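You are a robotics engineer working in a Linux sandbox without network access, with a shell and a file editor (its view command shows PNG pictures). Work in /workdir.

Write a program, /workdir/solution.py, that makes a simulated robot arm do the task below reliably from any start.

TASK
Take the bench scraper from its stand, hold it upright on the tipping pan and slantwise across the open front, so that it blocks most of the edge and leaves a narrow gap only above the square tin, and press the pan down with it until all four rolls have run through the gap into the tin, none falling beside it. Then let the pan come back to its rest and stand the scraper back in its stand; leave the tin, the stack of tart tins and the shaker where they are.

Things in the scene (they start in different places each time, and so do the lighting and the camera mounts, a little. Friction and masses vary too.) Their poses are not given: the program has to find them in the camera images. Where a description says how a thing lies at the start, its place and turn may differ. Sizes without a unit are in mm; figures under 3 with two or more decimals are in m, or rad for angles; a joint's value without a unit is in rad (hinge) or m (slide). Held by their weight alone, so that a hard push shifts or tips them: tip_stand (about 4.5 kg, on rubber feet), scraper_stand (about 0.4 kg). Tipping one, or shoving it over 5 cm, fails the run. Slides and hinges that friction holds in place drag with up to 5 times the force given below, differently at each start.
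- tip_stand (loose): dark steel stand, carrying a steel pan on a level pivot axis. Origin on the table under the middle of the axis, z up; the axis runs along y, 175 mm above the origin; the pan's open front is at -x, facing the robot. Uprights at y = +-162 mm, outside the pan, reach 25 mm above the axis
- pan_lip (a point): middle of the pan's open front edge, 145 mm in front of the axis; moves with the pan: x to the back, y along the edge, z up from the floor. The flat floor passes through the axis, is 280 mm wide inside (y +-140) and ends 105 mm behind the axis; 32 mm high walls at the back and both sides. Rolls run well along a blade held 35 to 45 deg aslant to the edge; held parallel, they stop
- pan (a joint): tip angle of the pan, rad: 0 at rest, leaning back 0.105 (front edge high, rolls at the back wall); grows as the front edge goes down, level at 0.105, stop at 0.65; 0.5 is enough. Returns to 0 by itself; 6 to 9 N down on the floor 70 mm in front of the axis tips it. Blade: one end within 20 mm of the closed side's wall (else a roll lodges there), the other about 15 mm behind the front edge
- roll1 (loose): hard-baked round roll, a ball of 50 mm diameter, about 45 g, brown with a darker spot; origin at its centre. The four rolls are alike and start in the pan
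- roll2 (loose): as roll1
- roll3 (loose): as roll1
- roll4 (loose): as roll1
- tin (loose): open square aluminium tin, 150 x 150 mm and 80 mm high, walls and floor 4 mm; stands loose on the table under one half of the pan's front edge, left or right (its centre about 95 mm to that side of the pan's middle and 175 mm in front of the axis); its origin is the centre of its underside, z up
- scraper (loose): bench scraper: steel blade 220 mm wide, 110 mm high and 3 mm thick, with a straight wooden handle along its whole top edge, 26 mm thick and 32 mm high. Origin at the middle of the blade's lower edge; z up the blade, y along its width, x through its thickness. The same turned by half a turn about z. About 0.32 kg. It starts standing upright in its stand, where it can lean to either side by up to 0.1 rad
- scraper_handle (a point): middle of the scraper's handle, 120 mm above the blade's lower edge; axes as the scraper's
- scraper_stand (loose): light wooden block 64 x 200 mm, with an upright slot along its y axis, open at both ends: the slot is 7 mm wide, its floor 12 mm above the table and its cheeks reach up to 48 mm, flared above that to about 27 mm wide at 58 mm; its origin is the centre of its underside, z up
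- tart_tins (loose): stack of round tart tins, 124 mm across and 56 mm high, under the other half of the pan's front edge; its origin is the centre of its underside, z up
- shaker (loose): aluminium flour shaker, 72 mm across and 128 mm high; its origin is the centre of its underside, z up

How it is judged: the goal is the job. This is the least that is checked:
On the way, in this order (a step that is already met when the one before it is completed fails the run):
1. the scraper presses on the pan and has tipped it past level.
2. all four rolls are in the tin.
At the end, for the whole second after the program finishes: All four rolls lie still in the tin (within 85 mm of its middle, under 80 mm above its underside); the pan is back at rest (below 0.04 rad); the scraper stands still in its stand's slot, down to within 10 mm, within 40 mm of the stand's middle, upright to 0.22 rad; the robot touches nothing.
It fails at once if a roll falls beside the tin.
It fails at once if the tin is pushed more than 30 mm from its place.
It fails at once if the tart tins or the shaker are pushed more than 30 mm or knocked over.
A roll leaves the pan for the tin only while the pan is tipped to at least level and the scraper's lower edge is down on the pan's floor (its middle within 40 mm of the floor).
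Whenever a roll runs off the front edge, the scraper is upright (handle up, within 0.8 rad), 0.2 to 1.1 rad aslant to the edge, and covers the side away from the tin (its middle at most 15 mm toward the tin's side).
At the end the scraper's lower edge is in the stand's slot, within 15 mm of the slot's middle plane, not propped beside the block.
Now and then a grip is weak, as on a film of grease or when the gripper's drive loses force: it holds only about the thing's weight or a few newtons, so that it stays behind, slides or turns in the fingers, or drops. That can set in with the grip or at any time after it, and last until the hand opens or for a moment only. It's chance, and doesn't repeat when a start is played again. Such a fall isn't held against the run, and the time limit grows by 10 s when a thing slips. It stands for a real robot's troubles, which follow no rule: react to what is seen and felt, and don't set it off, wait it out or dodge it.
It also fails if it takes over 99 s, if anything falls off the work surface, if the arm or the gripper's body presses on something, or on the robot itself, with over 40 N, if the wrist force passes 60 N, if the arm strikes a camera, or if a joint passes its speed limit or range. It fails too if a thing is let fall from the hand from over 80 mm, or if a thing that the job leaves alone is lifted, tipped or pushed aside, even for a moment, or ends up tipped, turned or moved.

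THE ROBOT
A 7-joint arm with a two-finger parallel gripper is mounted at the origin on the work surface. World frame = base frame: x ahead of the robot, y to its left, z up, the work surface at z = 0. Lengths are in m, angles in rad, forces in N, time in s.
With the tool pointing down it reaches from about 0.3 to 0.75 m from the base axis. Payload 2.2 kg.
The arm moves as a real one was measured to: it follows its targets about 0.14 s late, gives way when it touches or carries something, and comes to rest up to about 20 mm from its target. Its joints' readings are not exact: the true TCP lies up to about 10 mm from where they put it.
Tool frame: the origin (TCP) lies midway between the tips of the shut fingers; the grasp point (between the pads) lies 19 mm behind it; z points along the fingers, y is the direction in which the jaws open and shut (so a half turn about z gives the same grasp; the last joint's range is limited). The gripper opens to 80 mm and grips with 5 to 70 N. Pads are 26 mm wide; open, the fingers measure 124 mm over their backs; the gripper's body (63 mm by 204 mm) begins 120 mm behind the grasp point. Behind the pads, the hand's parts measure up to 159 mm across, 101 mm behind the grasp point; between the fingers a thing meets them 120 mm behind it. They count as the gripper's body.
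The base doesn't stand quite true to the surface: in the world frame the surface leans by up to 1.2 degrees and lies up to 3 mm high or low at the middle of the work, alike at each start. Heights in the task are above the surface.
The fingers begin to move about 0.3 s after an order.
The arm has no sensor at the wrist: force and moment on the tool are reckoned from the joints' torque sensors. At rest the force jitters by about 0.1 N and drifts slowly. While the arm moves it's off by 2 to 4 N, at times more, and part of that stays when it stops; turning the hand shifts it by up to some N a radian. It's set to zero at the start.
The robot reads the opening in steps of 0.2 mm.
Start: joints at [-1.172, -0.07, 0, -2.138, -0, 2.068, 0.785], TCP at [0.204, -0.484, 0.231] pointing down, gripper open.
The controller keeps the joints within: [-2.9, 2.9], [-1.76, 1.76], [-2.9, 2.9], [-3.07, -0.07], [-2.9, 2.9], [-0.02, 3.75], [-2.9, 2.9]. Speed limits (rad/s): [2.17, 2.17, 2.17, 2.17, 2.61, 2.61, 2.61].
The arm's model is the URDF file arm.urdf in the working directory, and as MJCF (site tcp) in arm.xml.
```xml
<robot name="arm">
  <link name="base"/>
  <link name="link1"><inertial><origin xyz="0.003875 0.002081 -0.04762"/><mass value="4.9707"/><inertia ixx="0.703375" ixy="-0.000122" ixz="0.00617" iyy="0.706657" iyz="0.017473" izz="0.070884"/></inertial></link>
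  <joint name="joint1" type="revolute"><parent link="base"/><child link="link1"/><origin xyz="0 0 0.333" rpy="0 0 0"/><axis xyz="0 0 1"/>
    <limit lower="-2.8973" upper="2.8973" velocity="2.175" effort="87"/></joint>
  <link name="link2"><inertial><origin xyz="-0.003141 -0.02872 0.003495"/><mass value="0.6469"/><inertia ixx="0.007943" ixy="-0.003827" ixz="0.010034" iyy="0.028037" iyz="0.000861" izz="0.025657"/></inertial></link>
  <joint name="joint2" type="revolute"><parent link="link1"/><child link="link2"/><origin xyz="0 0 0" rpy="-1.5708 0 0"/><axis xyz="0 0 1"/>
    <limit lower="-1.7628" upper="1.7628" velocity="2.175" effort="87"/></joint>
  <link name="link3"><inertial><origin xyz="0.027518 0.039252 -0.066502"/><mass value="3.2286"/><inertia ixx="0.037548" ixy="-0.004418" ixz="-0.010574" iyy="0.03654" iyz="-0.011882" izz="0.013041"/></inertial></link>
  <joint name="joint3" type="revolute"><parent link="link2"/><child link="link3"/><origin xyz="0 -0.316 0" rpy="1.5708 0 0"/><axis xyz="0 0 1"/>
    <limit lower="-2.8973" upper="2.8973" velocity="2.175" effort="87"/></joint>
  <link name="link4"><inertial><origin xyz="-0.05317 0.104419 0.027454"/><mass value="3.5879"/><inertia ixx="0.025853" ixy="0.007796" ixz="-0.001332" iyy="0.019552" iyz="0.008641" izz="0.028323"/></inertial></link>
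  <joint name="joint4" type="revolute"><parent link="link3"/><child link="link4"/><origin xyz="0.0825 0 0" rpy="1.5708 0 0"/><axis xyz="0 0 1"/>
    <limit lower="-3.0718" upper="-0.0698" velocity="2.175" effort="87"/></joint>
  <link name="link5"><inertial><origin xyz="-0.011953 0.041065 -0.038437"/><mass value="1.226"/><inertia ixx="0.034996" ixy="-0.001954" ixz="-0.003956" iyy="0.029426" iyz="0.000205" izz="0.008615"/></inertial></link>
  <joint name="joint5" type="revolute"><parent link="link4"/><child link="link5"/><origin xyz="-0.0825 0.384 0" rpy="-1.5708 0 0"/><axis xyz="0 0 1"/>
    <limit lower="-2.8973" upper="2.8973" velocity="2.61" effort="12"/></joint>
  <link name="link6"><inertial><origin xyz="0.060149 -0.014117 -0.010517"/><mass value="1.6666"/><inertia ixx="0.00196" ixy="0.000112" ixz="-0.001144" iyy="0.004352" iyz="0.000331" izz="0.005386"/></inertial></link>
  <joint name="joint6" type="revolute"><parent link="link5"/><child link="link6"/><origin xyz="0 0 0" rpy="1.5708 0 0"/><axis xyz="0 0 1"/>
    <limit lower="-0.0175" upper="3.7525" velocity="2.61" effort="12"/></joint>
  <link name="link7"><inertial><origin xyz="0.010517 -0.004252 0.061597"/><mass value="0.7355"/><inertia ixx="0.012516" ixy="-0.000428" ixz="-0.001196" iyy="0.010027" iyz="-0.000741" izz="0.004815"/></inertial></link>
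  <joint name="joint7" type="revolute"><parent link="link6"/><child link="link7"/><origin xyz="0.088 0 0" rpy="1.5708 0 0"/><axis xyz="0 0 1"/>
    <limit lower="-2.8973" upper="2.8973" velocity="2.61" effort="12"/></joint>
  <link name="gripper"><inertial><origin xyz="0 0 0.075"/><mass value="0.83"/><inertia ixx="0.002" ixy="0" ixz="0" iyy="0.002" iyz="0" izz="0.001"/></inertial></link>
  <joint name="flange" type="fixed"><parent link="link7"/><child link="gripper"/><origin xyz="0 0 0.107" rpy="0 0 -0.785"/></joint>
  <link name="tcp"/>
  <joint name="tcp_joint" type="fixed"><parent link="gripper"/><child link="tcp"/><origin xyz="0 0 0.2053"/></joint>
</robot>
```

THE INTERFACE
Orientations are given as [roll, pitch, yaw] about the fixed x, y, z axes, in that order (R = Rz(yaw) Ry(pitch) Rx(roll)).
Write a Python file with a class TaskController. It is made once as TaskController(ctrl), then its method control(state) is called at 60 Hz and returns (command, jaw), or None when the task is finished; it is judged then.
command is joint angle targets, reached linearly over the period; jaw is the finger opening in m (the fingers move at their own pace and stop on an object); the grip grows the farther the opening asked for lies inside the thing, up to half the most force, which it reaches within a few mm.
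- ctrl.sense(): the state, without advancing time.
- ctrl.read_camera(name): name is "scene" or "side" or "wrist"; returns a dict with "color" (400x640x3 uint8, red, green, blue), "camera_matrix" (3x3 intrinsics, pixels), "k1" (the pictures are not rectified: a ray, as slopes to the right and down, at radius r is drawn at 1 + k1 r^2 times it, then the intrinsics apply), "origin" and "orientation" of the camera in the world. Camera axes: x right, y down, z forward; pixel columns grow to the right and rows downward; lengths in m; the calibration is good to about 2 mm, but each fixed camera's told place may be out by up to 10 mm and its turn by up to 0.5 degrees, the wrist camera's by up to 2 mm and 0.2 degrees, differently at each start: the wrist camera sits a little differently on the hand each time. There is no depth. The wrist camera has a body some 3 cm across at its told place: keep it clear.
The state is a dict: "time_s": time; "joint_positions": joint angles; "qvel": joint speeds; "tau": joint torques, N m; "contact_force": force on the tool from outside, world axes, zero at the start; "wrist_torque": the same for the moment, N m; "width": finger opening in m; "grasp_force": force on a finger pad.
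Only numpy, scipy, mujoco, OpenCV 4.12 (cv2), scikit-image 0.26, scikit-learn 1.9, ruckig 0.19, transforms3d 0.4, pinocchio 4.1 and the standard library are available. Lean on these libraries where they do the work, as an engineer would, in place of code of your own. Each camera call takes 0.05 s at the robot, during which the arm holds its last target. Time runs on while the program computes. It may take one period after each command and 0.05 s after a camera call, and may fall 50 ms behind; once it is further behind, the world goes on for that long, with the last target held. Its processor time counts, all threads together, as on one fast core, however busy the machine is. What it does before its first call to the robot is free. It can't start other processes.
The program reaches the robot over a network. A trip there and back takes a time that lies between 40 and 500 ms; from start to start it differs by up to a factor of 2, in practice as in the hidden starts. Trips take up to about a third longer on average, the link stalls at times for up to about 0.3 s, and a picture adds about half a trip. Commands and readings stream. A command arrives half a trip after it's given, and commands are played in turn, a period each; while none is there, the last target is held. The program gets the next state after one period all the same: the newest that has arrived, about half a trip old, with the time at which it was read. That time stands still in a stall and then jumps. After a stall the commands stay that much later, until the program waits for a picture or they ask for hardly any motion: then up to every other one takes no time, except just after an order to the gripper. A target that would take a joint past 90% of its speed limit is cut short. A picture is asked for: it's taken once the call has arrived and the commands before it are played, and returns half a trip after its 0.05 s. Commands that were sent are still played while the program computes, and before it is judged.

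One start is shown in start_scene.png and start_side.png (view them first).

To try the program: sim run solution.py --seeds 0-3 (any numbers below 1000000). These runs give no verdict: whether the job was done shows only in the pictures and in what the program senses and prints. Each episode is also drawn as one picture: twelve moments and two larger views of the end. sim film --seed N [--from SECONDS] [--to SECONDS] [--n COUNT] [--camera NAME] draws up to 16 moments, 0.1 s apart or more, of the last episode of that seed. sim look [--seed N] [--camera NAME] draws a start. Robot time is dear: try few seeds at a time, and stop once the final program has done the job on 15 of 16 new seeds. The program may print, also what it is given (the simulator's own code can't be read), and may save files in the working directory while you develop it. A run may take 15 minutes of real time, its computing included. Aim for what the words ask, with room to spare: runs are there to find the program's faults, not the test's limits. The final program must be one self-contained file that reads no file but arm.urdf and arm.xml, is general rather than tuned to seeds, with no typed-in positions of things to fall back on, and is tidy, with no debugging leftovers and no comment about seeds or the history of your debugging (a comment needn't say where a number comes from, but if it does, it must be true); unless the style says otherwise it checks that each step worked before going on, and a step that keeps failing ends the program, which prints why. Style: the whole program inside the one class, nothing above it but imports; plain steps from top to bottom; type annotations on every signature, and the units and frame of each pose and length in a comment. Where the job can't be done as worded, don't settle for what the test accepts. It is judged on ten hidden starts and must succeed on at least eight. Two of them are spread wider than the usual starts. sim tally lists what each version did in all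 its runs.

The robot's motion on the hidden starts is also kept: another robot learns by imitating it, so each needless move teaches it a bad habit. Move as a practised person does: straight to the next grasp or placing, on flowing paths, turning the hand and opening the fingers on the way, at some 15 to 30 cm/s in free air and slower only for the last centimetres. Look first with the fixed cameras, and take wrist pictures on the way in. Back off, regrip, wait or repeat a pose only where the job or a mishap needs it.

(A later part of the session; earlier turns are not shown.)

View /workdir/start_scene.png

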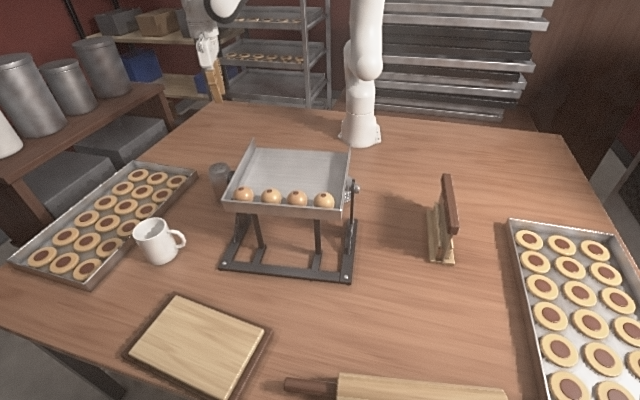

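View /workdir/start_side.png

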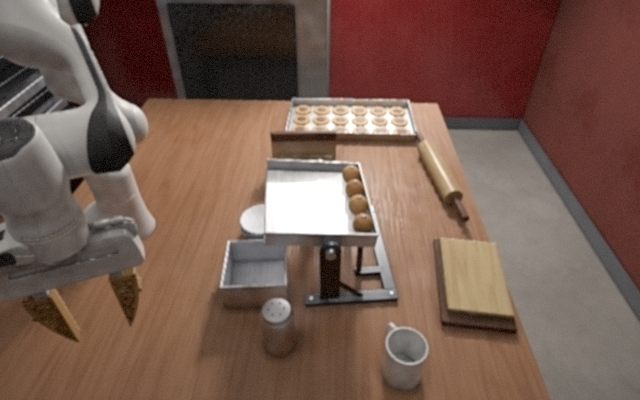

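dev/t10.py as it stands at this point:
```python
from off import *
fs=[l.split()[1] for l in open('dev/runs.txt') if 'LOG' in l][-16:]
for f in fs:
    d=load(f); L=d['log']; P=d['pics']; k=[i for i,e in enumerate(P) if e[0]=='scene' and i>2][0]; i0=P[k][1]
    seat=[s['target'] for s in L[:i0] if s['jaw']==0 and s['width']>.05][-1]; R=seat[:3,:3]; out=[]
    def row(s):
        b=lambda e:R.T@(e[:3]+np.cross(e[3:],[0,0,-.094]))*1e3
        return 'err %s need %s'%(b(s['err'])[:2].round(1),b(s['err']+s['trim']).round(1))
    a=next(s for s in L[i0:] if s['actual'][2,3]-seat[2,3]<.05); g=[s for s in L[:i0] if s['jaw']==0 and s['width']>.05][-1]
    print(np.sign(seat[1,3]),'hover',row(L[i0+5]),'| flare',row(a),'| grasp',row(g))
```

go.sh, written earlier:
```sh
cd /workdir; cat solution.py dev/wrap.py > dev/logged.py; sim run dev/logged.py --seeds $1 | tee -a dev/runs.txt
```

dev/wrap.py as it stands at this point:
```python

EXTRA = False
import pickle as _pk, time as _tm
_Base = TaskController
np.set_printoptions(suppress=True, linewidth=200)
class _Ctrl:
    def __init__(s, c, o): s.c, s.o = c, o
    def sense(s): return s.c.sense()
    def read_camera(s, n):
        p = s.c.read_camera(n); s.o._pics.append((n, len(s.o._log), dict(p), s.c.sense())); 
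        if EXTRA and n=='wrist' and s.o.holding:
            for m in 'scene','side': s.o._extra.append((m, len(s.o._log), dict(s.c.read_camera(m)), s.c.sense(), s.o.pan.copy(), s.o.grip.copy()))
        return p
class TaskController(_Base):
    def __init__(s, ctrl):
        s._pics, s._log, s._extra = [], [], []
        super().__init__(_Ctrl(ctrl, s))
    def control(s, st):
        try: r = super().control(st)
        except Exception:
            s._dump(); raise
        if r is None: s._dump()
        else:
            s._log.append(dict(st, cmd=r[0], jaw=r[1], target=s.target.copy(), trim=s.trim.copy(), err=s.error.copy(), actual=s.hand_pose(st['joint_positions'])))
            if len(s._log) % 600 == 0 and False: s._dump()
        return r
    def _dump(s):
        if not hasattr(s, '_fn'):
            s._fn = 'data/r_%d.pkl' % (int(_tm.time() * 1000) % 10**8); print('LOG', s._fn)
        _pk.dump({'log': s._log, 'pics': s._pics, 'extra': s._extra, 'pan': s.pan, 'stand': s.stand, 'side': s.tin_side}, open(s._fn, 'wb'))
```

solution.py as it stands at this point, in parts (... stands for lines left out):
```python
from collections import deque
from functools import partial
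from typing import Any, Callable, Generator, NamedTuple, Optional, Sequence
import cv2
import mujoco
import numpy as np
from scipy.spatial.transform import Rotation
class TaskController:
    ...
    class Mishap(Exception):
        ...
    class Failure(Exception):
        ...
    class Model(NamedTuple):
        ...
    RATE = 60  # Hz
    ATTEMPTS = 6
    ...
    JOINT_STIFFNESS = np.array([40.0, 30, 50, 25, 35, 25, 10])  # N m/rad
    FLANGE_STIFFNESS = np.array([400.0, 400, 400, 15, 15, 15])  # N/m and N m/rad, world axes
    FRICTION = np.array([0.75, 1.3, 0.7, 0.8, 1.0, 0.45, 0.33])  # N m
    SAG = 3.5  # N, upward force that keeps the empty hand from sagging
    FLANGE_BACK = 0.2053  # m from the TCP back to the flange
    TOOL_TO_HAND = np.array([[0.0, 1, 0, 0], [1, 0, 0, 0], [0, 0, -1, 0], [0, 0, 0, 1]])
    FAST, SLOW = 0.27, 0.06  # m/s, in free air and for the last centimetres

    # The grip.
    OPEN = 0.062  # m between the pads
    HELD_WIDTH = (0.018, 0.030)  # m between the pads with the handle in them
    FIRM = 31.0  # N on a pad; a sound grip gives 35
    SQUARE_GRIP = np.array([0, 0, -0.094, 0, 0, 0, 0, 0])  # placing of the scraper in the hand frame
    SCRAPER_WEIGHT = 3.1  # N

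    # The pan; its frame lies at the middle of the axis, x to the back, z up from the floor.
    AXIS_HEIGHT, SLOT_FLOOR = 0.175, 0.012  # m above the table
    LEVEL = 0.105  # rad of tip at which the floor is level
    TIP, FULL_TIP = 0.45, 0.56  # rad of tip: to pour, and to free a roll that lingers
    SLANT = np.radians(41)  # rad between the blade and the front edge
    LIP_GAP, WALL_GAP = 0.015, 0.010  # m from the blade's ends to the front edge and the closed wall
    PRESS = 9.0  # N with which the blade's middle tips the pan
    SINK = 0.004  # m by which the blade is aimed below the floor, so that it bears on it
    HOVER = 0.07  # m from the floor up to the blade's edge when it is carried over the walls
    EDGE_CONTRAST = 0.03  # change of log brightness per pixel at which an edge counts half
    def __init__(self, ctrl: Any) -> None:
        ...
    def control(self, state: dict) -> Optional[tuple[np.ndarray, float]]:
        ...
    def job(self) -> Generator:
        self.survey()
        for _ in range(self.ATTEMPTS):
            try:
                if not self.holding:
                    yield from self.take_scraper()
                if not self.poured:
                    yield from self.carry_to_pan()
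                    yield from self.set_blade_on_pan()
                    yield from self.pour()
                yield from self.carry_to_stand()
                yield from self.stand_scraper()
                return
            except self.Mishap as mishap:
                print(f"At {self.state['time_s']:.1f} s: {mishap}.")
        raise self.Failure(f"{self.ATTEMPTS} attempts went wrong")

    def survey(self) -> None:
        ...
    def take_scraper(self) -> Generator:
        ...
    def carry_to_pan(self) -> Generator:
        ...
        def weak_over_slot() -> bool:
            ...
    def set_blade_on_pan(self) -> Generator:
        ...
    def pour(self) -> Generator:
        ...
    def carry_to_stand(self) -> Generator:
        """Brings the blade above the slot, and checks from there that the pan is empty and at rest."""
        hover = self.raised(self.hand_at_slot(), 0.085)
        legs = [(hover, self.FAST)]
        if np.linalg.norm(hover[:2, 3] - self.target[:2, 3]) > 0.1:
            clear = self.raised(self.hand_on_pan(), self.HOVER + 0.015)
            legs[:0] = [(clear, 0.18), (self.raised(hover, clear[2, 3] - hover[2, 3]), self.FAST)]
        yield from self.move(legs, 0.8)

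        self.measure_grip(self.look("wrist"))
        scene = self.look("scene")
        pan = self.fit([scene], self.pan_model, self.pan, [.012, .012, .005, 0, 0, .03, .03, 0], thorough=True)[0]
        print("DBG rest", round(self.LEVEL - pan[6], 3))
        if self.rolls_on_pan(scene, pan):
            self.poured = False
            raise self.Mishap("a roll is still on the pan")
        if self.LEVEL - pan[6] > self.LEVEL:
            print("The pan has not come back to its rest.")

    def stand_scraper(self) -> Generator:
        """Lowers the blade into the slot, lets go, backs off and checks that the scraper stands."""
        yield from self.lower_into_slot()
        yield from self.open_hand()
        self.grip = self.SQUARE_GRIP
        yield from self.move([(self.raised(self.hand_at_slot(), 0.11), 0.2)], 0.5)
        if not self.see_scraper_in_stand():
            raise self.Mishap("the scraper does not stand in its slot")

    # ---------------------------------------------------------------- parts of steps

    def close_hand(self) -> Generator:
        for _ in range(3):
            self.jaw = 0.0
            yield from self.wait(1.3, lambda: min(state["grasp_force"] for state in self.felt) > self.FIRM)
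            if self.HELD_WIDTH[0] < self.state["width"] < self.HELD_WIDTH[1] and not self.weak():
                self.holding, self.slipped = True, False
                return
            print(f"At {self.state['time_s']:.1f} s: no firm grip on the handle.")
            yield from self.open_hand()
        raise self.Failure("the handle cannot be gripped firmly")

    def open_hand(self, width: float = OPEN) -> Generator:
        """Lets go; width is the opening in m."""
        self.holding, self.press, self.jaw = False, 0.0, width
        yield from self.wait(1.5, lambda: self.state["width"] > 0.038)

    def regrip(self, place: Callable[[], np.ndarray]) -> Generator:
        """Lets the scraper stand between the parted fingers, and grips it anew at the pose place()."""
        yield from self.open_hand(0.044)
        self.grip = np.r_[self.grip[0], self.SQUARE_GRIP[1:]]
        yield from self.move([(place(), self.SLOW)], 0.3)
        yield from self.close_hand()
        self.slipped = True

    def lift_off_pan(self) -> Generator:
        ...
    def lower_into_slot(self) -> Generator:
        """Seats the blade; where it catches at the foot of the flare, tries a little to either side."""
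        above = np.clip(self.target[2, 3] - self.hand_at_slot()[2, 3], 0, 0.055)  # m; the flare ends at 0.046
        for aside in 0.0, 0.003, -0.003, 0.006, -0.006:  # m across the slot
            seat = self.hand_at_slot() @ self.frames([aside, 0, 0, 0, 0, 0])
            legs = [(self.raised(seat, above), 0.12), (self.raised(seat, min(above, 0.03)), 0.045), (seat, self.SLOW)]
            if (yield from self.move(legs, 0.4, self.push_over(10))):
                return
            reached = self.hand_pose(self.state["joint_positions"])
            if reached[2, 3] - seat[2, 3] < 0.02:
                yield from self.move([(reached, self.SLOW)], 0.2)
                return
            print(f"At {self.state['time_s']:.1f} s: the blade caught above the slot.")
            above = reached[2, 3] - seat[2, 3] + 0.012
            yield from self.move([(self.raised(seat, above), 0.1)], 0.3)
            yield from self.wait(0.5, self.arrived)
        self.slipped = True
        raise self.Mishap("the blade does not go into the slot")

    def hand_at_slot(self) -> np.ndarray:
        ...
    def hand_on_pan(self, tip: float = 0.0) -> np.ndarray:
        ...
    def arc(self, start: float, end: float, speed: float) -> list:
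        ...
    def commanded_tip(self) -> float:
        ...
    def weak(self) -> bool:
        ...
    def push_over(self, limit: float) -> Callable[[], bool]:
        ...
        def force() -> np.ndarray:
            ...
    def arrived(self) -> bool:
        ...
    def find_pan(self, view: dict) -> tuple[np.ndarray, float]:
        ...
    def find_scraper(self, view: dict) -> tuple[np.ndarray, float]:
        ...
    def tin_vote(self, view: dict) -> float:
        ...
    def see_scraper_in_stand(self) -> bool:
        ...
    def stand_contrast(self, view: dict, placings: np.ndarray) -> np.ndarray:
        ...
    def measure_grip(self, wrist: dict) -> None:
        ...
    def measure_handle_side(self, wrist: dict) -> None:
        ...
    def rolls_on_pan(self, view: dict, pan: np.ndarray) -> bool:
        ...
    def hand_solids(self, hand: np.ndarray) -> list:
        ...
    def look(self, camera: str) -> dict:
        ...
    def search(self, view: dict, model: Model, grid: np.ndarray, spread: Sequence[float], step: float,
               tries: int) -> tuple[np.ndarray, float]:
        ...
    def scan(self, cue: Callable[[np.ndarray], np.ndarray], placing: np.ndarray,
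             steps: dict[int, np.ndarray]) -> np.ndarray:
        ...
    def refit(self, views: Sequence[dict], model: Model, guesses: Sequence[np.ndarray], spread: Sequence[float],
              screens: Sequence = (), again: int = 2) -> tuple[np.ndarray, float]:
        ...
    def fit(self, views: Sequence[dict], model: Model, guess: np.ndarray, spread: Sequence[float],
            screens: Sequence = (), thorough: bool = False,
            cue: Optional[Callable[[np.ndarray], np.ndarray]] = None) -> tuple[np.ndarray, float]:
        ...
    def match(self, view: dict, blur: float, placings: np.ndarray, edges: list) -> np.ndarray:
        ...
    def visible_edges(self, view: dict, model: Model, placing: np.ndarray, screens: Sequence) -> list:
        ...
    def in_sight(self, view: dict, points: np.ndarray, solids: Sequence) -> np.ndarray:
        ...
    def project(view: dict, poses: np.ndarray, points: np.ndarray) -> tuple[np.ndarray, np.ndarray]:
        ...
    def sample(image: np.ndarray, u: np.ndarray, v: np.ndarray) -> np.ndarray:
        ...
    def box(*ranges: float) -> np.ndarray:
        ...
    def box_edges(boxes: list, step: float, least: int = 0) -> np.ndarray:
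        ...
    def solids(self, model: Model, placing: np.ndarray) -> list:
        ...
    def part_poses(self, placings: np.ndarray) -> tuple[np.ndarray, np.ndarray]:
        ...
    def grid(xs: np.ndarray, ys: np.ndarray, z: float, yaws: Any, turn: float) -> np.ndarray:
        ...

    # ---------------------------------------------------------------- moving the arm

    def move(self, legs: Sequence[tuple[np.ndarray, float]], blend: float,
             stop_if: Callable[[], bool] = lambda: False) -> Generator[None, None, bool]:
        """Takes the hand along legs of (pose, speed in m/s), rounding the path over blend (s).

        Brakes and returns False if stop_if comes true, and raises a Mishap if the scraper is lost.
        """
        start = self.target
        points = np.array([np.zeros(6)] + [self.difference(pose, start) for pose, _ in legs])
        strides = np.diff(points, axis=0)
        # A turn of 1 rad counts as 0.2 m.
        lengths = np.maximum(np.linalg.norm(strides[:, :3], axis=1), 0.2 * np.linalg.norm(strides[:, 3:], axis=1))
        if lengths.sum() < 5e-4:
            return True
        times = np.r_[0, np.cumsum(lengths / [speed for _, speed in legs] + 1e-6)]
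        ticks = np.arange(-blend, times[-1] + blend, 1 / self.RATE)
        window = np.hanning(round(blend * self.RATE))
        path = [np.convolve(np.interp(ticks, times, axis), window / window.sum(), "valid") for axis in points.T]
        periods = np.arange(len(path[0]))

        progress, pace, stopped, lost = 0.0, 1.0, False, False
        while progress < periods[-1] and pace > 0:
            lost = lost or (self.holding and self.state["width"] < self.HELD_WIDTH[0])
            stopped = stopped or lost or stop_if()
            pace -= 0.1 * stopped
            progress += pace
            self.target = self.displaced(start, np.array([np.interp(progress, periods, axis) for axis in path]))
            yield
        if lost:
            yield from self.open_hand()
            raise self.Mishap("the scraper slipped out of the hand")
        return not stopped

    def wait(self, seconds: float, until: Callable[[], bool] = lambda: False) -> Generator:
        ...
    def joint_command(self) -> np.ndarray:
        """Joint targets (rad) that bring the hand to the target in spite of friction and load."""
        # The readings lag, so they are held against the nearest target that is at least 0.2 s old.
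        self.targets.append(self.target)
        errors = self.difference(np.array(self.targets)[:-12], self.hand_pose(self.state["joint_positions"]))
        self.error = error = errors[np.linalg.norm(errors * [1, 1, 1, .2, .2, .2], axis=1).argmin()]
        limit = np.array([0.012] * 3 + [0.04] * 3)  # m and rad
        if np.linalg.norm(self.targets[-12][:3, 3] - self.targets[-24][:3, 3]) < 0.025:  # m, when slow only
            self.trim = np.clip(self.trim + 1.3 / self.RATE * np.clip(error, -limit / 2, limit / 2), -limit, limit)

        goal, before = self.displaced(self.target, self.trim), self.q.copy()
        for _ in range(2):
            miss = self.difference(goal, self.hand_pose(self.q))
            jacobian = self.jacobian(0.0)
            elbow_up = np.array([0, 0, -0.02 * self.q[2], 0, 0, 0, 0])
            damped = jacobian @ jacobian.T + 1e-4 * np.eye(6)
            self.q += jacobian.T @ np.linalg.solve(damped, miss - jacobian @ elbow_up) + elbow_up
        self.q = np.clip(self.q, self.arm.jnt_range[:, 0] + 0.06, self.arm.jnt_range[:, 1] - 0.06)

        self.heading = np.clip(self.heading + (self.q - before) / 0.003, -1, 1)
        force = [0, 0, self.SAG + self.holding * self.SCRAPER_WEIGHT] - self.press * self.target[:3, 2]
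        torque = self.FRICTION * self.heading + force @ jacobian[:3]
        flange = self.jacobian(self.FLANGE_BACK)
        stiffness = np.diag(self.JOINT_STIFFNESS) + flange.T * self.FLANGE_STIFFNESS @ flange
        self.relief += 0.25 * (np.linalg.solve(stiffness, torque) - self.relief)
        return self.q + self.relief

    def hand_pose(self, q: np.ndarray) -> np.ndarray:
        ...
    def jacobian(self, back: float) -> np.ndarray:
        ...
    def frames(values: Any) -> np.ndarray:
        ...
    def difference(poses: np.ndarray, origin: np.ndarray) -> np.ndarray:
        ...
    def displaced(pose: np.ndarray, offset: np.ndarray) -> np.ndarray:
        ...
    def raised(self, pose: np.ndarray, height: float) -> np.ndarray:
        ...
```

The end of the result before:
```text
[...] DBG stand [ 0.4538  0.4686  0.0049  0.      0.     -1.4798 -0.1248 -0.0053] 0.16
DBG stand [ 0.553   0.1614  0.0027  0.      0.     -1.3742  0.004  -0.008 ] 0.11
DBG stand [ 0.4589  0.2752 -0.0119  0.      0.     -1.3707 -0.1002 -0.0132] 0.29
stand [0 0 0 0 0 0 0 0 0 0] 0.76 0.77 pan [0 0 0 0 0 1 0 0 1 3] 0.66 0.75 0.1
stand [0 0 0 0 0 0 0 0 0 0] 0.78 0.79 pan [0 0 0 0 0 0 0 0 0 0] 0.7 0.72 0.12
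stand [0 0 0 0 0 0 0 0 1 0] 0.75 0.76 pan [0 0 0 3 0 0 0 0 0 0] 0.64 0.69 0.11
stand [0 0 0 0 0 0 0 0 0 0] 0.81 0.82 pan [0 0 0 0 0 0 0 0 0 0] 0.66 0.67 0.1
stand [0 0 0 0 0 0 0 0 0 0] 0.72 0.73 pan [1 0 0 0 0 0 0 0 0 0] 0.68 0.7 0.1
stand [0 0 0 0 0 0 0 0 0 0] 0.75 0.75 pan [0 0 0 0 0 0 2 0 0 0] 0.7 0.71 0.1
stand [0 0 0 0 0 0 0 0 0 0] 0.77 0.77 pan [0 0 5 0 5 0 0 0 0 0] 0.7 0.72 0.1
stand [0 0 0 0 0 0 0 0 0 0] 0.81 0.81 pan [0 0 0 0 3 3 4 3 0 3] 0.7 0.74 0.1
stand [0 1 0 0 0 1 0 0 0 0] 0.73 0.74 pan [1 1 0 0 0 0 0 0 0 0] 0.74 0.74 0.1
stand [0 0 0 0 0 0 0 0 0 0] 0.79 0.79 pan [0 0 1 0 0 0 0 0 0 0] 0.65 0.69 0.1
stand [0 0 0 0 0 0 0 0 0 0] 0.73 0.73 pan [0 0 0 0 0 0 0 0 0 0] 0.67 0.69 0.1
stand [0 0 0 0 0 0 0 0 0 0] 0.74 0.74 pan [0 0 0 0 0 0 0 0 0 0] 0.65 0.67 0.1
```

```bash
cd /workdir; bash dev/go.sh 10,15,16,17 | grep -v "DBG \(warm\|survey\|pan\|rest\)\|drawn\|printed"; sed -i 's/\[-16:\]/[-4:]/' dev/t10.py; python dev/t10.py
```

```text
seed 10: ran (28.74 s, 1.45 s of it while the program computed)
  peaks (forces smoothed over 0.04 s; joint_speed as a share of its limit): {'wrist_N': 10.13, 'joint_speed': 0.39}
    DBG stand [ 0.5896 -0.2975  0.0027  0.      0.     -1.4076  0.0139  0.0025] 0.77
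    DBG slide -0.002 False
    DBG side -0.0015
    DBG tip 0.435 rear [ 0.0157  0.13   -0.003 ] front [-0.1279 -0.0366 -0.0051] True
    DBG slide -0.002 False
    At 23.1 s: the blade caught above the slot.
    DBG stand [ 0.5897 -0.2972  0.0023  0.      0.     -1.4079  0.0151  0.0012] 0.82
    Done: the pan is empty and the scraper is back in its stand.
    LOG data/r_19055216.pkl
seed 15: ran (28.71 s, 1.42 s of it while the program computed)
  peaks (forces smoothed over 0.04 s; joint_speed as a share of its limit): {'wrist_N': 7.11, 'joint_speed': 0.37}
    DBG stand [ 0.5331  0.278   0.0081  0.      0.     -1.808   0.0056  0.0092] 0.74
    DBG slide 0.0 False
    DBG side -0.002
    DBG tip 0.4 rear [ 0.0112 -0.126  -0.0052] front [-0.1339  0.0392 -0.0119] True
    DBG slide 0.001 False
    DBG stand [ 0.5335  0.2784  0.0087  0.      0.     -1.8068  0.0183  0.0061] 0.76
    Done: the pan is empty and the scraper is back in its stand.
    LOG data/r_19065081.pkl
seed 16: ran (30.58 s, 1.43 s of it while the program computed)
  peaks (forces smoothed over 0.04 s; joint_speed as a share of its limit): {'wrist_N': 8.81, 'joint_speed': 0.34}
    DBG stand [ 0.594   0.3781  0.0085  0.      0.     -1.5057  0.01   -0.0053] 0.76
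    At 11.5 s: the grip went weak over the stand.
    DBG slide 0.0 False
    DBG side -0.0005
    DBG tip 0.453 rear [ 0.0113 -0.128  -0.0042] front [-0.1334  0.0377 -0.0026] True
    DBG slide 0.001 False
    DBG stand [ 0.5941  0.378   0.0083  0.      0.     -1.5061  0.0198 -0.0064] 0.77
    Done: the pan is empty and the scraper is back in its stand.
    LOG data/r_19062880.pkl
seed 17: ran (28.32 s, 1.56 s of it while the program computed)
  peaks (forces smoothed over 0.04 s; joint_speed as a share of its limit): {'wrist_N': 11.97, 'joint_speed': 0.35}
    DBG stand [ 0.5146  0.3643  0.0088  0.      0.     -1.5638  0.0088 -0.0001] 0.78
    DBG slide 0.0 False
    DBG side -0.0005
    DBG tip 0.501 rear [ 0.0107  0.1322 -0.0075] front [-0.1313 -0.0356  0.0005] True
    DBG slide 0.001 False
    DBG stand [ 0.5148  0.3645  0.0084  0.      0.     -1.5656 -0.003   0.0002] 0.74
    Done: the pan is empty and the scraper is back in its stand.
    LOG data/r_19057634.pkl
4 run
-1.0 hover err [-1.3 -4.8] need [-3.  -5.4  2.6] | flare err [1.1 0.8] need [-1.6 -3.3 -1.3] | grasp err [-0.1 -0.9] need [-2.5 -4.1 -0.4]
1.0 hover err [-0.5 -5.3] need [ 0.4 -4.5  3.1] | flare err [-1.2  0.5] need [-0.3 -2.6  2.9] | grasp err [ 0.7 -0.2] need [ 0.6 -2.9 -1.5]
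1.0 hover err [ 0.7 -5.1] need [ 0.6 -4.8  3.9] | flare err [-1.   0.8] need [-0.4 -2.9  3. ] | grasp err [ 0.2 -0.2] need [-0.1 -3.3 -0.8]
1.0 hover err [-0.  -4.4] need [ 0.9 -4.7  3.3] | flare err [-1.6  0.9] need [-0.7 -2.5  0.9] | grasp err [-0. -0.] need [-0.1 -3.1 -1. ]
```

```bash
cd /workdir; cat > dev/inject.py <<'E'

_Logged = TaskController
class TaskController(_Logged):
    _n = 0; _fake = False; _used = False; _phase = ''
    def carry_to_pan(s): s._phase = 'carry'; s._n = 0; return (yield from super().carry_to_pan())
    def set_blade_on_pan(s): s._phase = 'set'; s._n = 0; return (yield from super().set_blade_on_pan())
    def pour(s): s._phase = 'pour'; s._n = 0; return (yield from super().pour())
    def carry_to_stand(s): s._phase = 'back'; s._n = 0; return (yield from super().carry_to_stand())
    def control(s, st):
        s._n += 1
        if not s._used and s._phase == PHASE and s._n == TICK: s._fake = s._used = True; s._k = 0; print('INJECT', st['time_s'])
        if s._fake and s.jaw > .03: s._fake = False
        if s._fake and KIND == 'felt': st = dict(st, grasp_force=20.0)
        r = super().control(st)
        if r is not None and s._fake and KIND == 'loose':
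            s._k += 1
            if s._k <= DUR: r = (r[0], JAW)
        return r
E
mk(){ (cat solution.py dev/wrap.py dev/inject.py; echo "PHASE,TICK,KIND,DUR,JAW=$2") > dev/inj_$1.py; }
mk a "'carry',120,'felt',0,0"; mk b "'pour',40,'loose',9999,0.0262"; mk c "'carry',25,'loose',9999,0.027"
for p in "a 18" "b 19" "c 20"; do set -- $p; sim run dev/inj_$1.py --seeds $2 | tee -a dev/runs.txt | grep -v "DBG \(warm\|survey\|rest\)\|printed"; done
```

```text
seed 18: ran (35.97 s, 2.15 s of it while the program computed)
  peaks (forces smoothed over 0.04 s; joint_speed as a share of its limit): {'wrist_N': 17.63, 'joint_speed': 0.35}
    DBG stand [ 0.5059 -0.4144  0.0055  0.      0.     -1.6448  0.0141  0.0064] 0.76
    INJECT 9.1583
    DBG pan [ 0.623   0.0673  0.1709  0.0052 -0.0222 -0.0784  0.105   0.    ] 0.7
    DBG slide -0.002 True
    DBG side 0.0002500000000000002
    At 15.6 s: the grip went weak over the pan.
    DBG pan [ 0.6217  0.0673  0.174   0.012  -0.0142 -0.0838  0.105   0.    ] 0.77
    DBG slide -0.001 True
    DBG grip [-0.0001 -0.0071 -0.0841 -0.0045  0.      0.      0.      0.    ] 0.5
    DBG side 0.0007499999999999998
    DBG tip 0.535 rear [ 0.0102  0.1301 -0.0035] front [-0.1333 -0.036   0.0112] True
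    DBG slide 0.003 False
    At 29.4 s: the blade caught above the slot.
    DBG stand [ 0.5064 -0.4141  0.0056  0.      0.     -1.6452  0.013   0.0131] 0.79
    Done: the pan is empty and the scraper is back in its stand.
    LOG data/r_19142774.pkl
seed 18 drawn, picture: /workdir/pics/film_62_18.png
1 run
seed 19: ran (37.3 s, 2.08 s of it while the program computed)
  peaks (forces smoothed over 0.04 s; joint_speed as a share of its limit): {'wrist_N': 8.54, 'joint_speed': 0.31}
    DBG stand [ 0.5291  0.365   0.0061  0.      0.     -1.7643  0.0071 -0.0038] 0.81
    DBG pan [ 0.5421  0.0622  0.171  -0.0013  0.0042 -0.4377  0.105   0.    ] 0.69
    DBG slide 0.0 False
    DBG side -0.0012500000000000002
    INJECT 14.3667
    DBG tip -0.025 rear [ 0.0151 -0.1276  0.0041] front [-0.1127  0.0387 -0.0624] False
    At 21.1 s: the rolls have not all run out.
    DBG pan [ 0.5421  0.0619  0.1721  0.0007  0.0118 -0.4354  0.105   0.    ] 0.63
    DBG slide 0.021 True
    DBG grip [-0.0018  0.0178 -0.0992 -0.052   0.      0.      0.      0.    ] 0.48
    DBG side -0.002
    DBG tip 0.423 rear [ 0.0141 -0.1295 -0.0026] front [-0.1308  0.0359 -0.0063] True
    DBG slide -0.001 False
    DBG stand [ 0.5291  0.3655  0.0059  0.      0.     -1.7599  0.0129 -0.0057] 0.79
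    Done: the pan is empty and the scraper is back in its stand.
    LOG data/r_19194757.pkl
seed 19 drawn, picture: /workdir/pics/film_63_19.png
1 run
seed 20: ran (51.96 s, 1.38 s of it while the program computed)
  peaks (forces smoothed over 0.04 s; joint_speed as a share of its limit): {'wrist_N': 28.92, 'joint_speed': 0.23}
    DBG stand [ 0.4571 -0.3991  0.0065  0.      0.     -1.7121  0.0178 -0.0028] 0.7
    INJECT 7.0833
    At 9.5 s: the blade caught above the slot.
    At 11.4 s: the blade caught above the slot.
    At 13.5 s: the blade caught above the slot.
    At 15.6 s: the blade caught above the slot.
    At 17.6 s: the blade caught above the slot.
    At 18.8 s: the blade does not go into the slot.
    At 20.1 s: the blade caught above the slot.
    At 22.0 s: the blade caught above the slot.
    At 24.3 s: the blade caught above the slot.
    At 26.8 s: the blade caught above the slot.
    At 29.3 s: the blade caught above the slot.
    At 30.5 s: the blade does not go into the slot.
    At 31.9 s: the blade caught above the slot.
    At 34.1 s: the blade caught above the slot.
    At 36.8 s: the blade caught above the slot.
    At 39.2 s: the blade caught above the slot.
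    At 44.5 s: no firm grip on the handle.
    At 46.8 s: no firm grip on the handle.
    At 49.2 s: no firm grip on the handle.
    Stopped: the handle cannot be gripped firmly.
    LOG data/r_19254837.pkl
seed 20 drawn, picture: /workdir/pics/film_64_20.png
1 run
```

```bash
cd /workdir; python - <<'E'
import re
s=open('solution.py').read()
def R(a,b):
    global s
    assert s.count(a)==1,(s.count(a),a)
    s=s.replace(a,b)
def B(a,b,new):
    global s
    i=s.index(a); j=s.index(b,i); s=s[:i]+new+s[j:]
s=re.sub(r'.*print\("DBG.*\n','',s); s=re.sub(r' +S = np.linalg.inv.*\n','',s)
R("self.error = error =","error =")
R("""            print(f"At {self.state['time_s']:.1f} s: the blade caught above the slot.")
""","""            if self.weak():  # such a grip cannot push that hard: the fingertips stand on the handle
                yield from self.open_hand()
                raise self.Mishap("the scraper stayed in its stand")
            self.report("the blade caught above the slot")
""")
R("""                print(f"At {self.state['time_s']:.1f} s: {mishap}.")
        raise self.Failure(f"{self.ATTEMPTS} attempts went wrong")
""","""                self.report(str(mishap))
        raise self.Failure(f"{self.ATTEMPTS} attempts went wrong")

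    def report(self, event: str) -> None:
        print(f"At {self.state['time_s']:.1f} s: {event}.")
""")
B("    def close_hand(","    def open_hand(",'''    def close_hand(self) -> Generator:
        """Grips the handle, and opens and grips again while the grip feels weak."""
        for _ in range(3):
            self.jaw = 0.0
            yield from self.wait(1.3, lambda: min(state["grasp_force"] for state in self.felt) > self.FIRM)
            on_handle = self.HELD_WIDTH[0] < self.state["width"] < self.HELD_WIDTH[1]
            if on_handle and not self.weak():
                self.holding, self.slipped = True, False
                return
            yield from self.open_hand(self.AJAR)
            if not on_handle:
                raise self.Mishap("the fingers did not close on the handle")
            self.report("the grip is weak")
        raise self.Failure("the handle cannot be gripped firmly")

''')
R("yield from self.open_hand(0.044)","yield from self.open_hand(self.AJAR)")
R("    OPEN = 0.062  # m between the pads\n","    OPEN, AJAR = 0.062, 0.044  # m between the pads: to come and go, and to regrip without letting the scraper topple\n")
R("""            yield from self.open_hand()
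            raise self.Mishap("the scraper slipped out of the hand")
""","""            yield from self.open_hand()
            if np.linalg.norm(self.target[:2, 3] - self.stand[:2]) > 0.1:
                raise self.Failure("the scraper fell away from its stand, and cannot be picked up lying")
            raise self.Mishap("the scraper slipped out of the hand")
""")
R("""            print("The pan has not come back to its rest.")""","""            raise self.Mishap("the pan is not back at rest")""")
R("        if self.LEVEL - pan[6] > self.LEVEL:","        if self.LEVEL - pan[6] > 0.07:")
R("""        limit = np.array([0.012] * 3 + [0.04] * 3)  # m and rad
""","""        limit = np.array([0.012] * 3 + [0.04] * 3)  # m and rad, of the trim
""")
R("np.clip(error, -limit / 2, limit / 2)","np.clip(error, -limit / 4, limit / 4)")
R("[(self.raised(seat, above), 0.12), (self.raised(seat, min(above, 0.03)), 0.045), (seat, self.SLOW)]","[(self.raised(seat, above), 0.09), (self.raised(seat, min(above, 0.03)), 0.04), (seat, self.SLOW)]")
R("Brakes and returns False if stop_if comes true, and raises a Mishap if the scraper is lost.","Brakes and returns False if stop_if comes true; brakes and raises if the scraper is lost.")
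open('solution.py','w').write(s)
s=open('dev/wrap.py').read().replace("err=s.error.copy(), ","")
open('dev/wrap.py','w').write(s)
E
sed -n 1,420p solution.py; awk 'length>120{print FILENAME": "FNR}' solution.py
```

```text
from collections import deque
from functools import partial
from typing import Any, Callable, Generator, NamedTuple, Optional, Sequence

import cv2
import mujoco
import numpy as np
from scipy.spatial.transform import Rotation


class TaskController:
    """Takes the scraper, tips the pan with it so that the rolls run into the tin, and stands it back.

    Lengths are in m, angles in rad, forces in N, times in s, and poses in the world frame, unless a
    comment says otherwise.
    - A pose is a 4x4 matrix.
    - A placing is [x, y, z, roll, pitch, yaw, turn, slide]: the pose of a model's origin, and how far
      its hinged part is turned about, and slid along, the model's y axis.
    - The hand frame lies at the TCP with the axes of a scraper held square: x through the jaws,
      y toward the wrist camera, z up the fingers.
    - Steps that take time are generators, which yield once per control period.
    """

    class Mishap(Exception):
        """A step did not work; the job goes on from where things are now."""

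    class Failure(Exception):
        """The job cannot go on."""

    class Model(NamedTuple):
        """A thing as boxes, each [lowest corner, highest corner] in m in its part's frame."""
        fixed: list
        hinged: list

    RATE = 60  # Hz
    ATTEMPTS = 6

    # The arm, taken as a spring with dry friction in its joints.
    JOINT_STIFFNESS = np.array([40.0, 30, 50, 25, 35, 25, 10])  # N m/rad
    FLANGE_STIFFNESS = np.array([400.0, 400, 400, 15, 15, 15])  # N/m and N m/rad, world axes
    FRICTION = np.array([0.75, 1.3, 0.7, 0.8, 1.0, 0.45, 0.33])  # N m
    SAG = 3.5  # N, upward force that keeps the empty hand from sagging
    FLANGE_BACK = 0.2053  # m from the TCP back to the flange
    TOOL_TO_HAND = np.array([[0.0, 1, 0, 0], [1, 0, 0, 0], [0, 0, -1, 0], [0, 0, 0, 1]])
    FAST, SLOW = 0.27, 0.06  # m/s, in free air and for the last centimetres

    # The grip.
    OPEN, AJAR = 0.062, 0.044  # m between the pads: to come and go, and to regrip without letting the scraper topple
    HELD_WIDTH = (0.018, 0.030)  # m between the pads with the handle in them
    FIRM = 31.0  # N on a pad; a sound grip gives 35
    SQUARE_GRIP = np.array([0, 0, -0.094, 0, 0, 0, 0, 0])  # placing of the scraper in the hand frame
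    SCRAPER_WEIGHT = 3.1  # N

    # The pan; its frame lies at the middle of the axis, x to the back, z up from the floor.
    AXIS_HEIGHT, SLOT_FLOOR = 0.175, 0.012  # m above the table
    LEVEL = 0.105  # rad of tip at which the floor is level
    TIP, FULL_TIP = 0.45, 0.56  # rad of tip: to pour, and to free a roll that lingers
    SLANT = np.radians(41)  # rad between the blade and the front edge
    LIP_GAP, WALL_GAP = 0.015, 0.010  # m from the blade's ends to the front edge and the closed wall
    PRESS = 9.0  # N with which the blade's middle tips the pan
    SINK = 0.004  # m by which the blade is aimed below the floor, so that it bears on it
    HOVER = 0.07  # m from the floor up to the blade's edge when it is carried over the walls

    EDGE_CONTRAST = 0.03  # change of log brightness per pixel at which an edge counts half

    def __init__(self, ctrl: Any) -> None:
        cv2.setNumThreads(1)
        self.ctrl = ctrl
        self.rng = np.random.default_rng(0)
        self.arm = mujoco.MjModel.from_xml_path("arm.xml")
        self.data = mujoco.MjData(self.arm)

        # Boxes as x, y and z ranges in mm. Origins: the middle of the pan's axis, of the blade's
        # lower edge and of the slot's floor. The scraper leans in its stand as on a hinge.
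        box = self.box
        self.pan_model = self.Model(
            [box(-50, 160, -177, -147, -173, -165), box(-50, 160, 147, 177, -173, -165),
             box(130, 160, -177, 177, -173, -165)],
            [box(-145, 109, -144, 144, -3, 0), box(105, 109, -144, 144, -3, 34),
             box(-145, 109, -144, -140, -3, 34), box(-145, 109, 140, 144, -3, 34)])
        self.scraper_model = self.Model(
            [], [box(-12, 12, -110, 110, 106, 133), box(-1.5, 1.5, -110, 110, 0, 110)])
        self.stand_model = self.Model(
            [box(-32, 32, -100, 100, -12, 0), box(-15, -3.5, -95, 95, 0, 44), box(3.5, 15, -95, 95, 0, 44)],
            self.scraper_model.hinged)
        self.hand_model = self.Model(  # shut on the handle, in the hand frame
            [box(14, 32, -15, 15, -3, 50), box(-32, -14, -15, 15, -3, 50),
             box(14, 56, -15, 15, 45, 125), box(-56, -14, -15, 15, 45, 125)], [])

        self.pan = self.stand = np.zeros(8)  # placings, to be found
        self.tin_side = 0  # +1 or -1 along the pan's y axis, to be found
        self.grip = self.SQUARE_GRIP  # placing of the scraper in the hand frame
        self.holding = False
        self.slipped = False  # the grip has been weak since it was last measured
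        self.poured = False

        self.state = ctrl.sense()
        self.q = np.array(self.state["joint_positions"])  # rad, joints for the target
        self.target = self.hand_pose(self.q)
        self.jaw = self.state["width"]  # m
        wrist = ctrl.read_camera("wrist")
        # Pose of the wrist camera in the hand frame.
        self.mount = np.linalg.inv(self.target) @ self.frames(np.r_[wrist["origin"], wrist["orientation"]])
        self.press = 0.0  # N, to be exerted along the fingers
        self.targets = deque([self.target] * 42, maxlen=42)  # the latest poses asked for
        self.felt = deque([self.state] * 6, maxlen=6)  # the latest states
        self.trim = np.zeros(6)  # m and rad, world axes, added to the target
        self.heading = np.zeros(7)  # -1 to 1, the way each joint last moved
        self.relief = np.zeros(7)  # rad, added to the joints against friction and load
        self.steps = self.job()

    def control(self, state: dict) -> Optional[tuple[np.ndarray, float]]:
        self.state = state
        self.felt.append(state)
        self.slipped |= self.holding and state["grasp_force"] < self.FIRM
        try:
            next(self.steps)
        except StopIteration:
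            print("Done: the pan is empty and the scraper is back in its stand.")
            return None
        except self.Failure as failure:
            print(f"Stopped: {failure}.")
            return None
        return self.joint_command(), self.jaw

    # ---------------------------------------------------------------- the job

    def job(self) -> Generator:
        self.survey()
        for _ in range(self.ATTEMPTS):
            try:
                if not self.holding:
                    yield from self.take_scraper()
                if not self.poured:
                    yield from self.carry_to_pan()
                    yield from self.set_blade_on_pan()
                    yield from self.pour()
                yield from self.carry_to_stand()
                yield from self.stand_scraper()
                return
            except self.Mishap as mishap:
                self.report(str(mishap))
        raise self.Failure(f"{self.ATTEMPTS} attempts went wrong")

    def report(self, event: str) -> None:
        print(f"At {self.state['time_s']:.1f} s: {event}.")

    def survey(self) -> None:
        """Finds the pan, the scraper and the tin's side with the fixed cameras."""
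        for _ in range(3):
            scene, side = self.look("scene"), self.look("side")
            self.pan, pan_match = self.find_pan(scene)
            self.stand, stand_match = self.find_scraper(scene)
            if stand_match < 0.42:  # perhaps partly behind the pan
                self.stand, stand_match = max((self.stand, stand_match), self.find_scraper(side), key=lambda fit: fit[1])
            vote = self.tin_vote(scene) + self.tin_vote(side)
            if pan_match > 0.35 and stand_match > 0.27 and abs(vote) > 0.08:
                self.tin_side = 1 if vote > 0 else -1
                return
        raise self.Failure("the fixed cameras do not show the pan, the scraper and the tin clearly")

    def take_scraper(self) -> Generator:
        """Grips the handle straight above the slot, which also rights a leaning scraper."""
        self.grip, self.jaw = self.SQUARE_GRIP, self.OPEN
        hover = self.raised(self.hand_at_slot(), 0.11)
        legs = [(hover, self.FAST)]
        if (self.target[1, 3] - self.pan[1]) * (hover[1, 3] - self.pan[1]) < 0:
            over_pan = self.pan[2] + 0.11  # m, height of the TCP
            vias = [self.displaced(self.target, share * self.difference(hover, self.target)) for share in (0.3, 0.8)]
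            legs[:0] = [(self.raised(via, max(over_pan - via[2, 3], 0)), self.FAST) for via in vias]
        yield from self.move(legs, 0.9)
        if not self.see_scraper_in_stand():
            raise self.Failure("the scraper is not in its stand")

        seat = self.hand_at_slot()
        if not (yield from self.move([(self.raised(seat, 0.04), 0.18), (seat, 0.09)], 0.5, self.push_over(12))):
            yield from self.move([(hover, 0.15)], 0.4)
            raise self.Mishap("the fingers met something on the way to the handle")
        yield from self.wait(0.3, self.arrived)
        yield from self.close_hand()

    def carry_to_pan(self) -> Generator:
        """Lifts the scraper out of the slot and brings it above its place on the pan."""
        hover = self.raised(self.hand_on_pan(), self.HOVER)
        start = self.target
        legs = [(hover, self.FAST)]
        if np.linalg.norm(hover[:2, 3] - start[:2, 3]) > 0.1:
            top = self.raised(start, hover[2, 3] - start[2, 3] + 0.015)
            legs[:0] = [(self.raised(start, 0.03), 0.12), (top, self.FAST)]

        def weak_over_slot() -> bool:
            return self.weak() and np.linalg.norm(self.target[:2, 3] - self.stand[:2]) < 0.02

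        if not (yield from self.move(legs, 0.9, weak_over_slot)):
            lifted = self.target[2, 3] - start[2, 3] > 0.02
            yield from self.lower_into_slot()
            yield from self.regrip(self.hand_at_slot)
            self.slipped = lifted
            raise self.Mishap("the grip went weak over the stand")

    def set_blade_on_pan(self) -> Generator:
        """Measures the pan and the grip with the wrist camera, and sets the blade on the floor."""
        view = self.look("wrist")
        pan, match = self.refit([view], self.pan_model, [self.pan], [.014, .014, .005, .008, .008, .03, 0, 0],
                                self.hand_solids(view["hand"]))
        if match < 0.35:
            raise self.Mishap("the wrist camera does not show the pan clearly")
        self.pan = pan
        self.measure_grip(view)
        self.measure_handle_side(view)

        rest = self.hand_on_pan()
        legs = [(self.raised(rest, 0.055), 0.12), (self.raised(rest, self.SINK), 0.09)]
        if not (yield from self.move(legs, 0.4, self.push_over(12))):
            yield from self.lift_off_pan()
            self.slipped = True
            raise self.Mishap("the blade met something above the pan's floor")
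        if self.weak():
            yield from self.regrip(self.hand_on_pan)
            yield from self.lift_off_pan()
            raise self.Mishap("the grip went weak over the pan")

    def pour(self) -> Generator:
        """Turns the scraper about the pan's axis until the rolls have run out, and back again."""
        self.press = self.PRESS
        tip = self.TIP
        pressed = yield from self.move(self.arc(0.0, tip, 0.045), 0.4, self.push_over(25))
        if not pressed:
            tip = self.commanded_tip()
        for _ in range(3):
            yield from self.wait(0.6)
            view = self.look("wrist")
            guess = np.r_[self.pan[:6], self.LEVEL - tip + 0.04, 0]
            tipped = self.fit([view], self.pan_model, guess, [.003, .003, .003, 0, 0, .005, .1, 0],
                              self.hand_solids(view["hand"]), thorough=True)[0]
            self.poured = self.LEVEL - tipped[6] > 0.25 and not self.rolls_on_pan(view, tipped)
            if self.poured or self.weak() or not pressed:
                break
            # A pan that lags shows the blade to be higher than reckoned: by the lag times its lever.
            lag = np.clip(tip - (self.LEVEL - tipped[6]), 0, 0.25)
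            self.grip = self.grip + [0, 0, 0.05 * lag, 0, 0, 0, 0, 0]
            pressed = yield from self.move(self.arc(tip, self.FULL_TIP, 0.045), 0.4, self.push_over(25))
            tip = self.commanded_tip()

        yield from self.move(self.arc(tip, 0.0, 0.09), 0.4)
        self.press = 0.0
        if self.weak():
            yield from self.regrip(self.hand_on_pan)
        if not self.poured:
            self.slipped = True
            yield from self.lift_off_pan()
            raise self.Mishap("the rolls have not all run out")

    def carry_to_stand(self) -> Generator:
        """Brings the blade above the slot, and checks from there that the pan is empty and at rest."""
        hover = self.raised(self.hand_at_slot(), 0.085)
        legs = [(hover, self.FAST)]
        if np.linalg.norm(hover[:2, 3] - self.target[:2, 3]) > 0.1:
            clear = self.raised(self.hand_on_pan(), self.HOVER + 0.015)
            legs[:0] = [(clear, 0.18), (self.raised(hover, clear[2, 3] - hover[2, 3]), self.FAST)]
        yield from self.move(legs, 0.8)

        self.measure_grip(self.look("wrist"))
        scene = self.look("scene")
        pan = self.fit([scene], self.pan_model, self.pan, [.012, .012, .005, 0, 0, .03, .03, 0], thorough=True)[0]
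        if self.rolls_on_pan(scene, pan):
            self.poured = False
            raise self.Mishap("a roll is still on the pan")
        if self.LEVEL - pan[6] > 0.07:
            raise self.Mishap("the pan is not back at rest")

    def stand_scraper(self) -> Generator:
        """Lowers the blade into the slot, lets go, backs off and checks that the scraper stands."""
        yield from self.lower_into_slot()
        yield from self.open_hand()
        self.grip = self.SQUARE_GRIP
        yield from self.move([(self.raised(self.hand_at_slot(), 0.11), 0.2)], 0.5)
        if not self.see_scraper_in_stand():
            raise self.Mishap("the scraper does not stand in its slot")

    # ---------------------------------------------------------------- parts of steps

    def close_hand(self) -> Generator:
        """Grips the handle, and opens and grips again while the grip feels weak."""
        for _ in range(3):
            self.jaw = 0.0
            yield from self.wait(1.3, lambda: min(state["grasp_force"] for state in self.felt) > self.FIRM)
            on_handle = self.HELD_WIDTH[0] < self.state["width"] < self.HELD_WIDTH[1]
            if on_handle and not self.weak():
                self.holding, self.slipped = True, False
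                return
            yield from self.open_hand(self.AJAR)
            if not on_handle:
                raise self.Mishap("the fingers did not close on the handle")
            self.report("the grip is weak")
        raise self.Failure("the handle cannot be gripped firmly")

    def open_hand(self, width: float = OPEN) -> Generator:
        """Lets go; width is the opening in m."""
        self.holding, self.press, self.jaw = False, 0.0, width
        yield from self.wait(1.5, lambda: self.state["width"] > 0.038)

    def regrip(self, place: Callable[[], np.ndarray]) -> Generator:
        """Lets the scraper stand between the parted fingers, and grips it anew at the pose place()."""
        yield from self.open_hand(self.AJAR)
        self.grip = np.r_[self.grip[0], self.SQUARE_GRIP[1:]]
        yield from self.move([(place(), self.SLOW)], 0.3)
        yield from self.close_hand()
        self.slipped = True

    def lift_off_pan(self) -> Generator:
        yield from self.move([(self.raised(self.hand_on_pan(), self.HOVER), 0.15)], 0.4)

    def lower_into_slot(self) -> Generator:
        """Seats the blade; where it catches at the foot of the flare, tries a little to either side."""
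        above = np.clip(self.target[2, 3] - self.hand_at_slot()[2, 3], 0, 0.055)  # m; the flare ends at 0.046
        for aside in 0.0, 0.003, -0.003, 0.006, -0.006:  # m across the slot
            seat = self.hand_at_slot() @ self.frames([aside, 0, 0, 0, 0, 0])
            legs = [(self.raised(seat, above), 0.09), (self.raised(seat, min(above, 0.03)), 0.04), (seat, self.SLOW)]
            if (yield from self.move(legs, 0.4, self.push_over(10))):
                return
            reached = self.hand_pose(self.state["joint_positions"])
            if reached[2, 3] - seat[2, 3] < 0.02:
                yield from self.move([(reached, self.SLOW)], 0.2)
                return
            if self.weak():  # such a grip cannot push that hard: the fingertips stand on the handle
                yield from self.open_hand()
                raise self.Mishap("the scraper stayed in its stand")
            self.report("the blade caught above the slot")
            above = reached[2, 3] - seat[2, 3] + 0.012
            yield from self.move([(self.raised(seat, above), 0.1)], 0.3)
            yield from self.wait(0.5, self.arrived)
        self.slipped = True
        raise self.Mishap("the blade does not go into the slot")

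    def hand_at_slot(self) -> np.ndarray:
        """Pose of the hand with the scraper seated in its stand."""
        upright = self.part_poses(np.r_[self.stand[:6], 0, self.stand[7]])[1]
        return upright @ np.linalg.inv(self.frames(self.grip[:6]))

    def hand_on_pan(self, tip: float = 0.0) -> np.ndarray:
        """Pose of the hand with the blade aslant on the floor of the pan, tipped by tip (rad)."""
        floor = self.part_poses(np.r_[self.pan[:6], self.LEVEL - tip, 0])[1]
        # The blade's middle and yaw in the pan's frame; the wrist camera is over its rear end.
        x = -0.145 + self.LIP_GAP + 0.11 * np.sin(self.SLANT)
        y = -self.tin_side * (0.14 - self.WALL_GAP - 0.11 * np.cos(self.SLANT))
        yaw = -np.pi / 2 - self.tin_side * (np.pi / 2 - self.SLANT)
        return floor @ self.frames([x, y, -self.SINK, 0, 0, yaw]) @ np.linalg.inv(self.frames(self.grip[:6]))

    def arc(self, start: float, end: float, speed: float) -> list:
        """Legs that take the pan from one tip (rad) to another, at speed (m/s)."""
        return [(self.hand_on_pan(tip), speed) for tip in np.linspace(start, end, 13)]

    def commanded_tip(self) -> float:
        """The tip (rad) that the hand's present target stands for."""
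        return float(np.linalg.norm(self.difference(self.target, self.hand_on_pan())[3:]))

    # ---------------------------------------------------------------- touch

    def weak(self) -> bool:
        return all(state["grasp_force"] < self.FIRM for state in self.felt)

    def push_over(self, limit: float) -> Callable[[], bool]:
        """A test for the force on the hand having changed from now by more than limit (N)."""
        def force() -> np.ndarray:
            return np.median([state["contact_force"] for state in self.felt], axis=0)

        before = force()
        return lambda: bool(np.linalg.norm(force() - before) > limit)

    def arrived(self) -> bool:
        miss = self.difference(self.target, self.hand_pose(self.state["joint_positions"]))
        return bool(np.linalg.norm(miss[:3]) < 0.005)

    # ---------------------------------------------------------------- seeing the things

    def find_pan(self, view: dict) -> tuple[np.ndarray, float]:
        """The pan's placing, searched for within the arm's reach, and how well it matches."""
        grid = self.grid(np.arange(0.42, 0.85, 0.0125), np.arange(-0.3, 0.3, 0.0125), self.AXIS_HEIGHT,
                         np.arange(-1.1, 1.1, 0.08), self.LEVEL)
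        return self.search(view, self.pan_model, grid, [.008, .008, .003, 0, 0, .04, 0, 0], 0.08, 2)

    def find_scraper(self, view: dict) -> tuple[np.ndarray, float]:
        """The placing of the stand with the scraper in it, and how well it matches.

        Both are the colour of wood, so grey things are left out; the handle is darker than the table.
        """
        grey = (view["warm"] < 0.5 * np.median(view["warm"][150:])).astype(np.uint8)
        around = np.log(cv2.medianBlur(view["color"], 61).astype(np.float32) + 12).mean(2)
        dark = np.clip(around - view["light"], 0, 0.3) * (1 - cv2.dilate(grey, np.ones((3, 3))))
        wooden = dict(view, edges=view["edges"] * (1 - cv2.dilate(grey, np.ones((7, 7))))[..., None])

        grid = self.grid(np.arange(0.28, 0.78, 0.015), np.arange(-0.56, 0.56, 0.008), self.SLOT_FLOOR,
                         np.arange(-np.pi, 0, 0.1), 0.0)
        grid = grid[np.linalg.norm(grid[:, :2] - self.pan[:2], axis=1) > 0.2]
        handle = np.array([[0, y, 0.123] for y in np.linspace(-0.09, 0.09, 5)])  # m, scraper's frame
        darkness = self.sample(dark, *self.project(view, self.frames(grid[:, :6]), handle)).mean(1)
        # Each dark handle may lean either way, with its stand that much aside.
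        grid = np.repeat(grid[np.argsort(-darkness)[:4000]], 3, axis=0)
        grid[:, 6] = np.resize([-0.09, 0, 0.09], len(grid))
        grid[:, :2] -= 0.123 * grid[:, [6]] * np.c_[np.cos(grid[:, 5]), np.sin(grid[:, 5])]
        return self.search(wooden, self.stand_model, grid, [.008, .008, .003, 0, 0, .04, .05, 0], 0.05, 5)

    def tin_vote(self, view: dict) -> float:
        """Above 0 if the square rim is seen on the pan's +y side and the round one on its -y side."""
        pan = self.fit([view], self.pan_model, self.pan, [.012, .012, .004, 0, 0, .03, 0, 0], thorough=True)[0]
        base = self.frames(pan[:6])
        screens = [(box + [[-0.006], [0.006]], pose) for box, pose in self.solids(self.pan_model, pan)]
        angles = np.linspace(0, 2 * np.pi, 41)
        ring = np.c_[np.cos(angles), np.sin(angles)]
        square = np.c_[0.073 * ring / abs(ring).max(1, keepdims=True), np.full(41, 0.080)]  # m, tin's frame
        circle = np.c_[0.062 * ring, np.full(41, 0.056)]  # m, tart tins' frame
        shifts = np.linspace(-0.018, 0.018, 13)
        offsets = self.grid(shifts, shifts, 0.0, np.linspace(-0.15, 0.15, 7), 0.0)

        vote = 0.0
        for side in 1, -1:
            place = (base @ [-0.175, 0.095 * side, -self.AXIS_HEIGHT, 1])[:3]
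            placings = offsets + np.r_[place, 0, 0, pan[5], 0, 0]
            matches, shares = [], []
solution.py: 155
solution.py: 438
solution.py: 440
solution.py: 476
```

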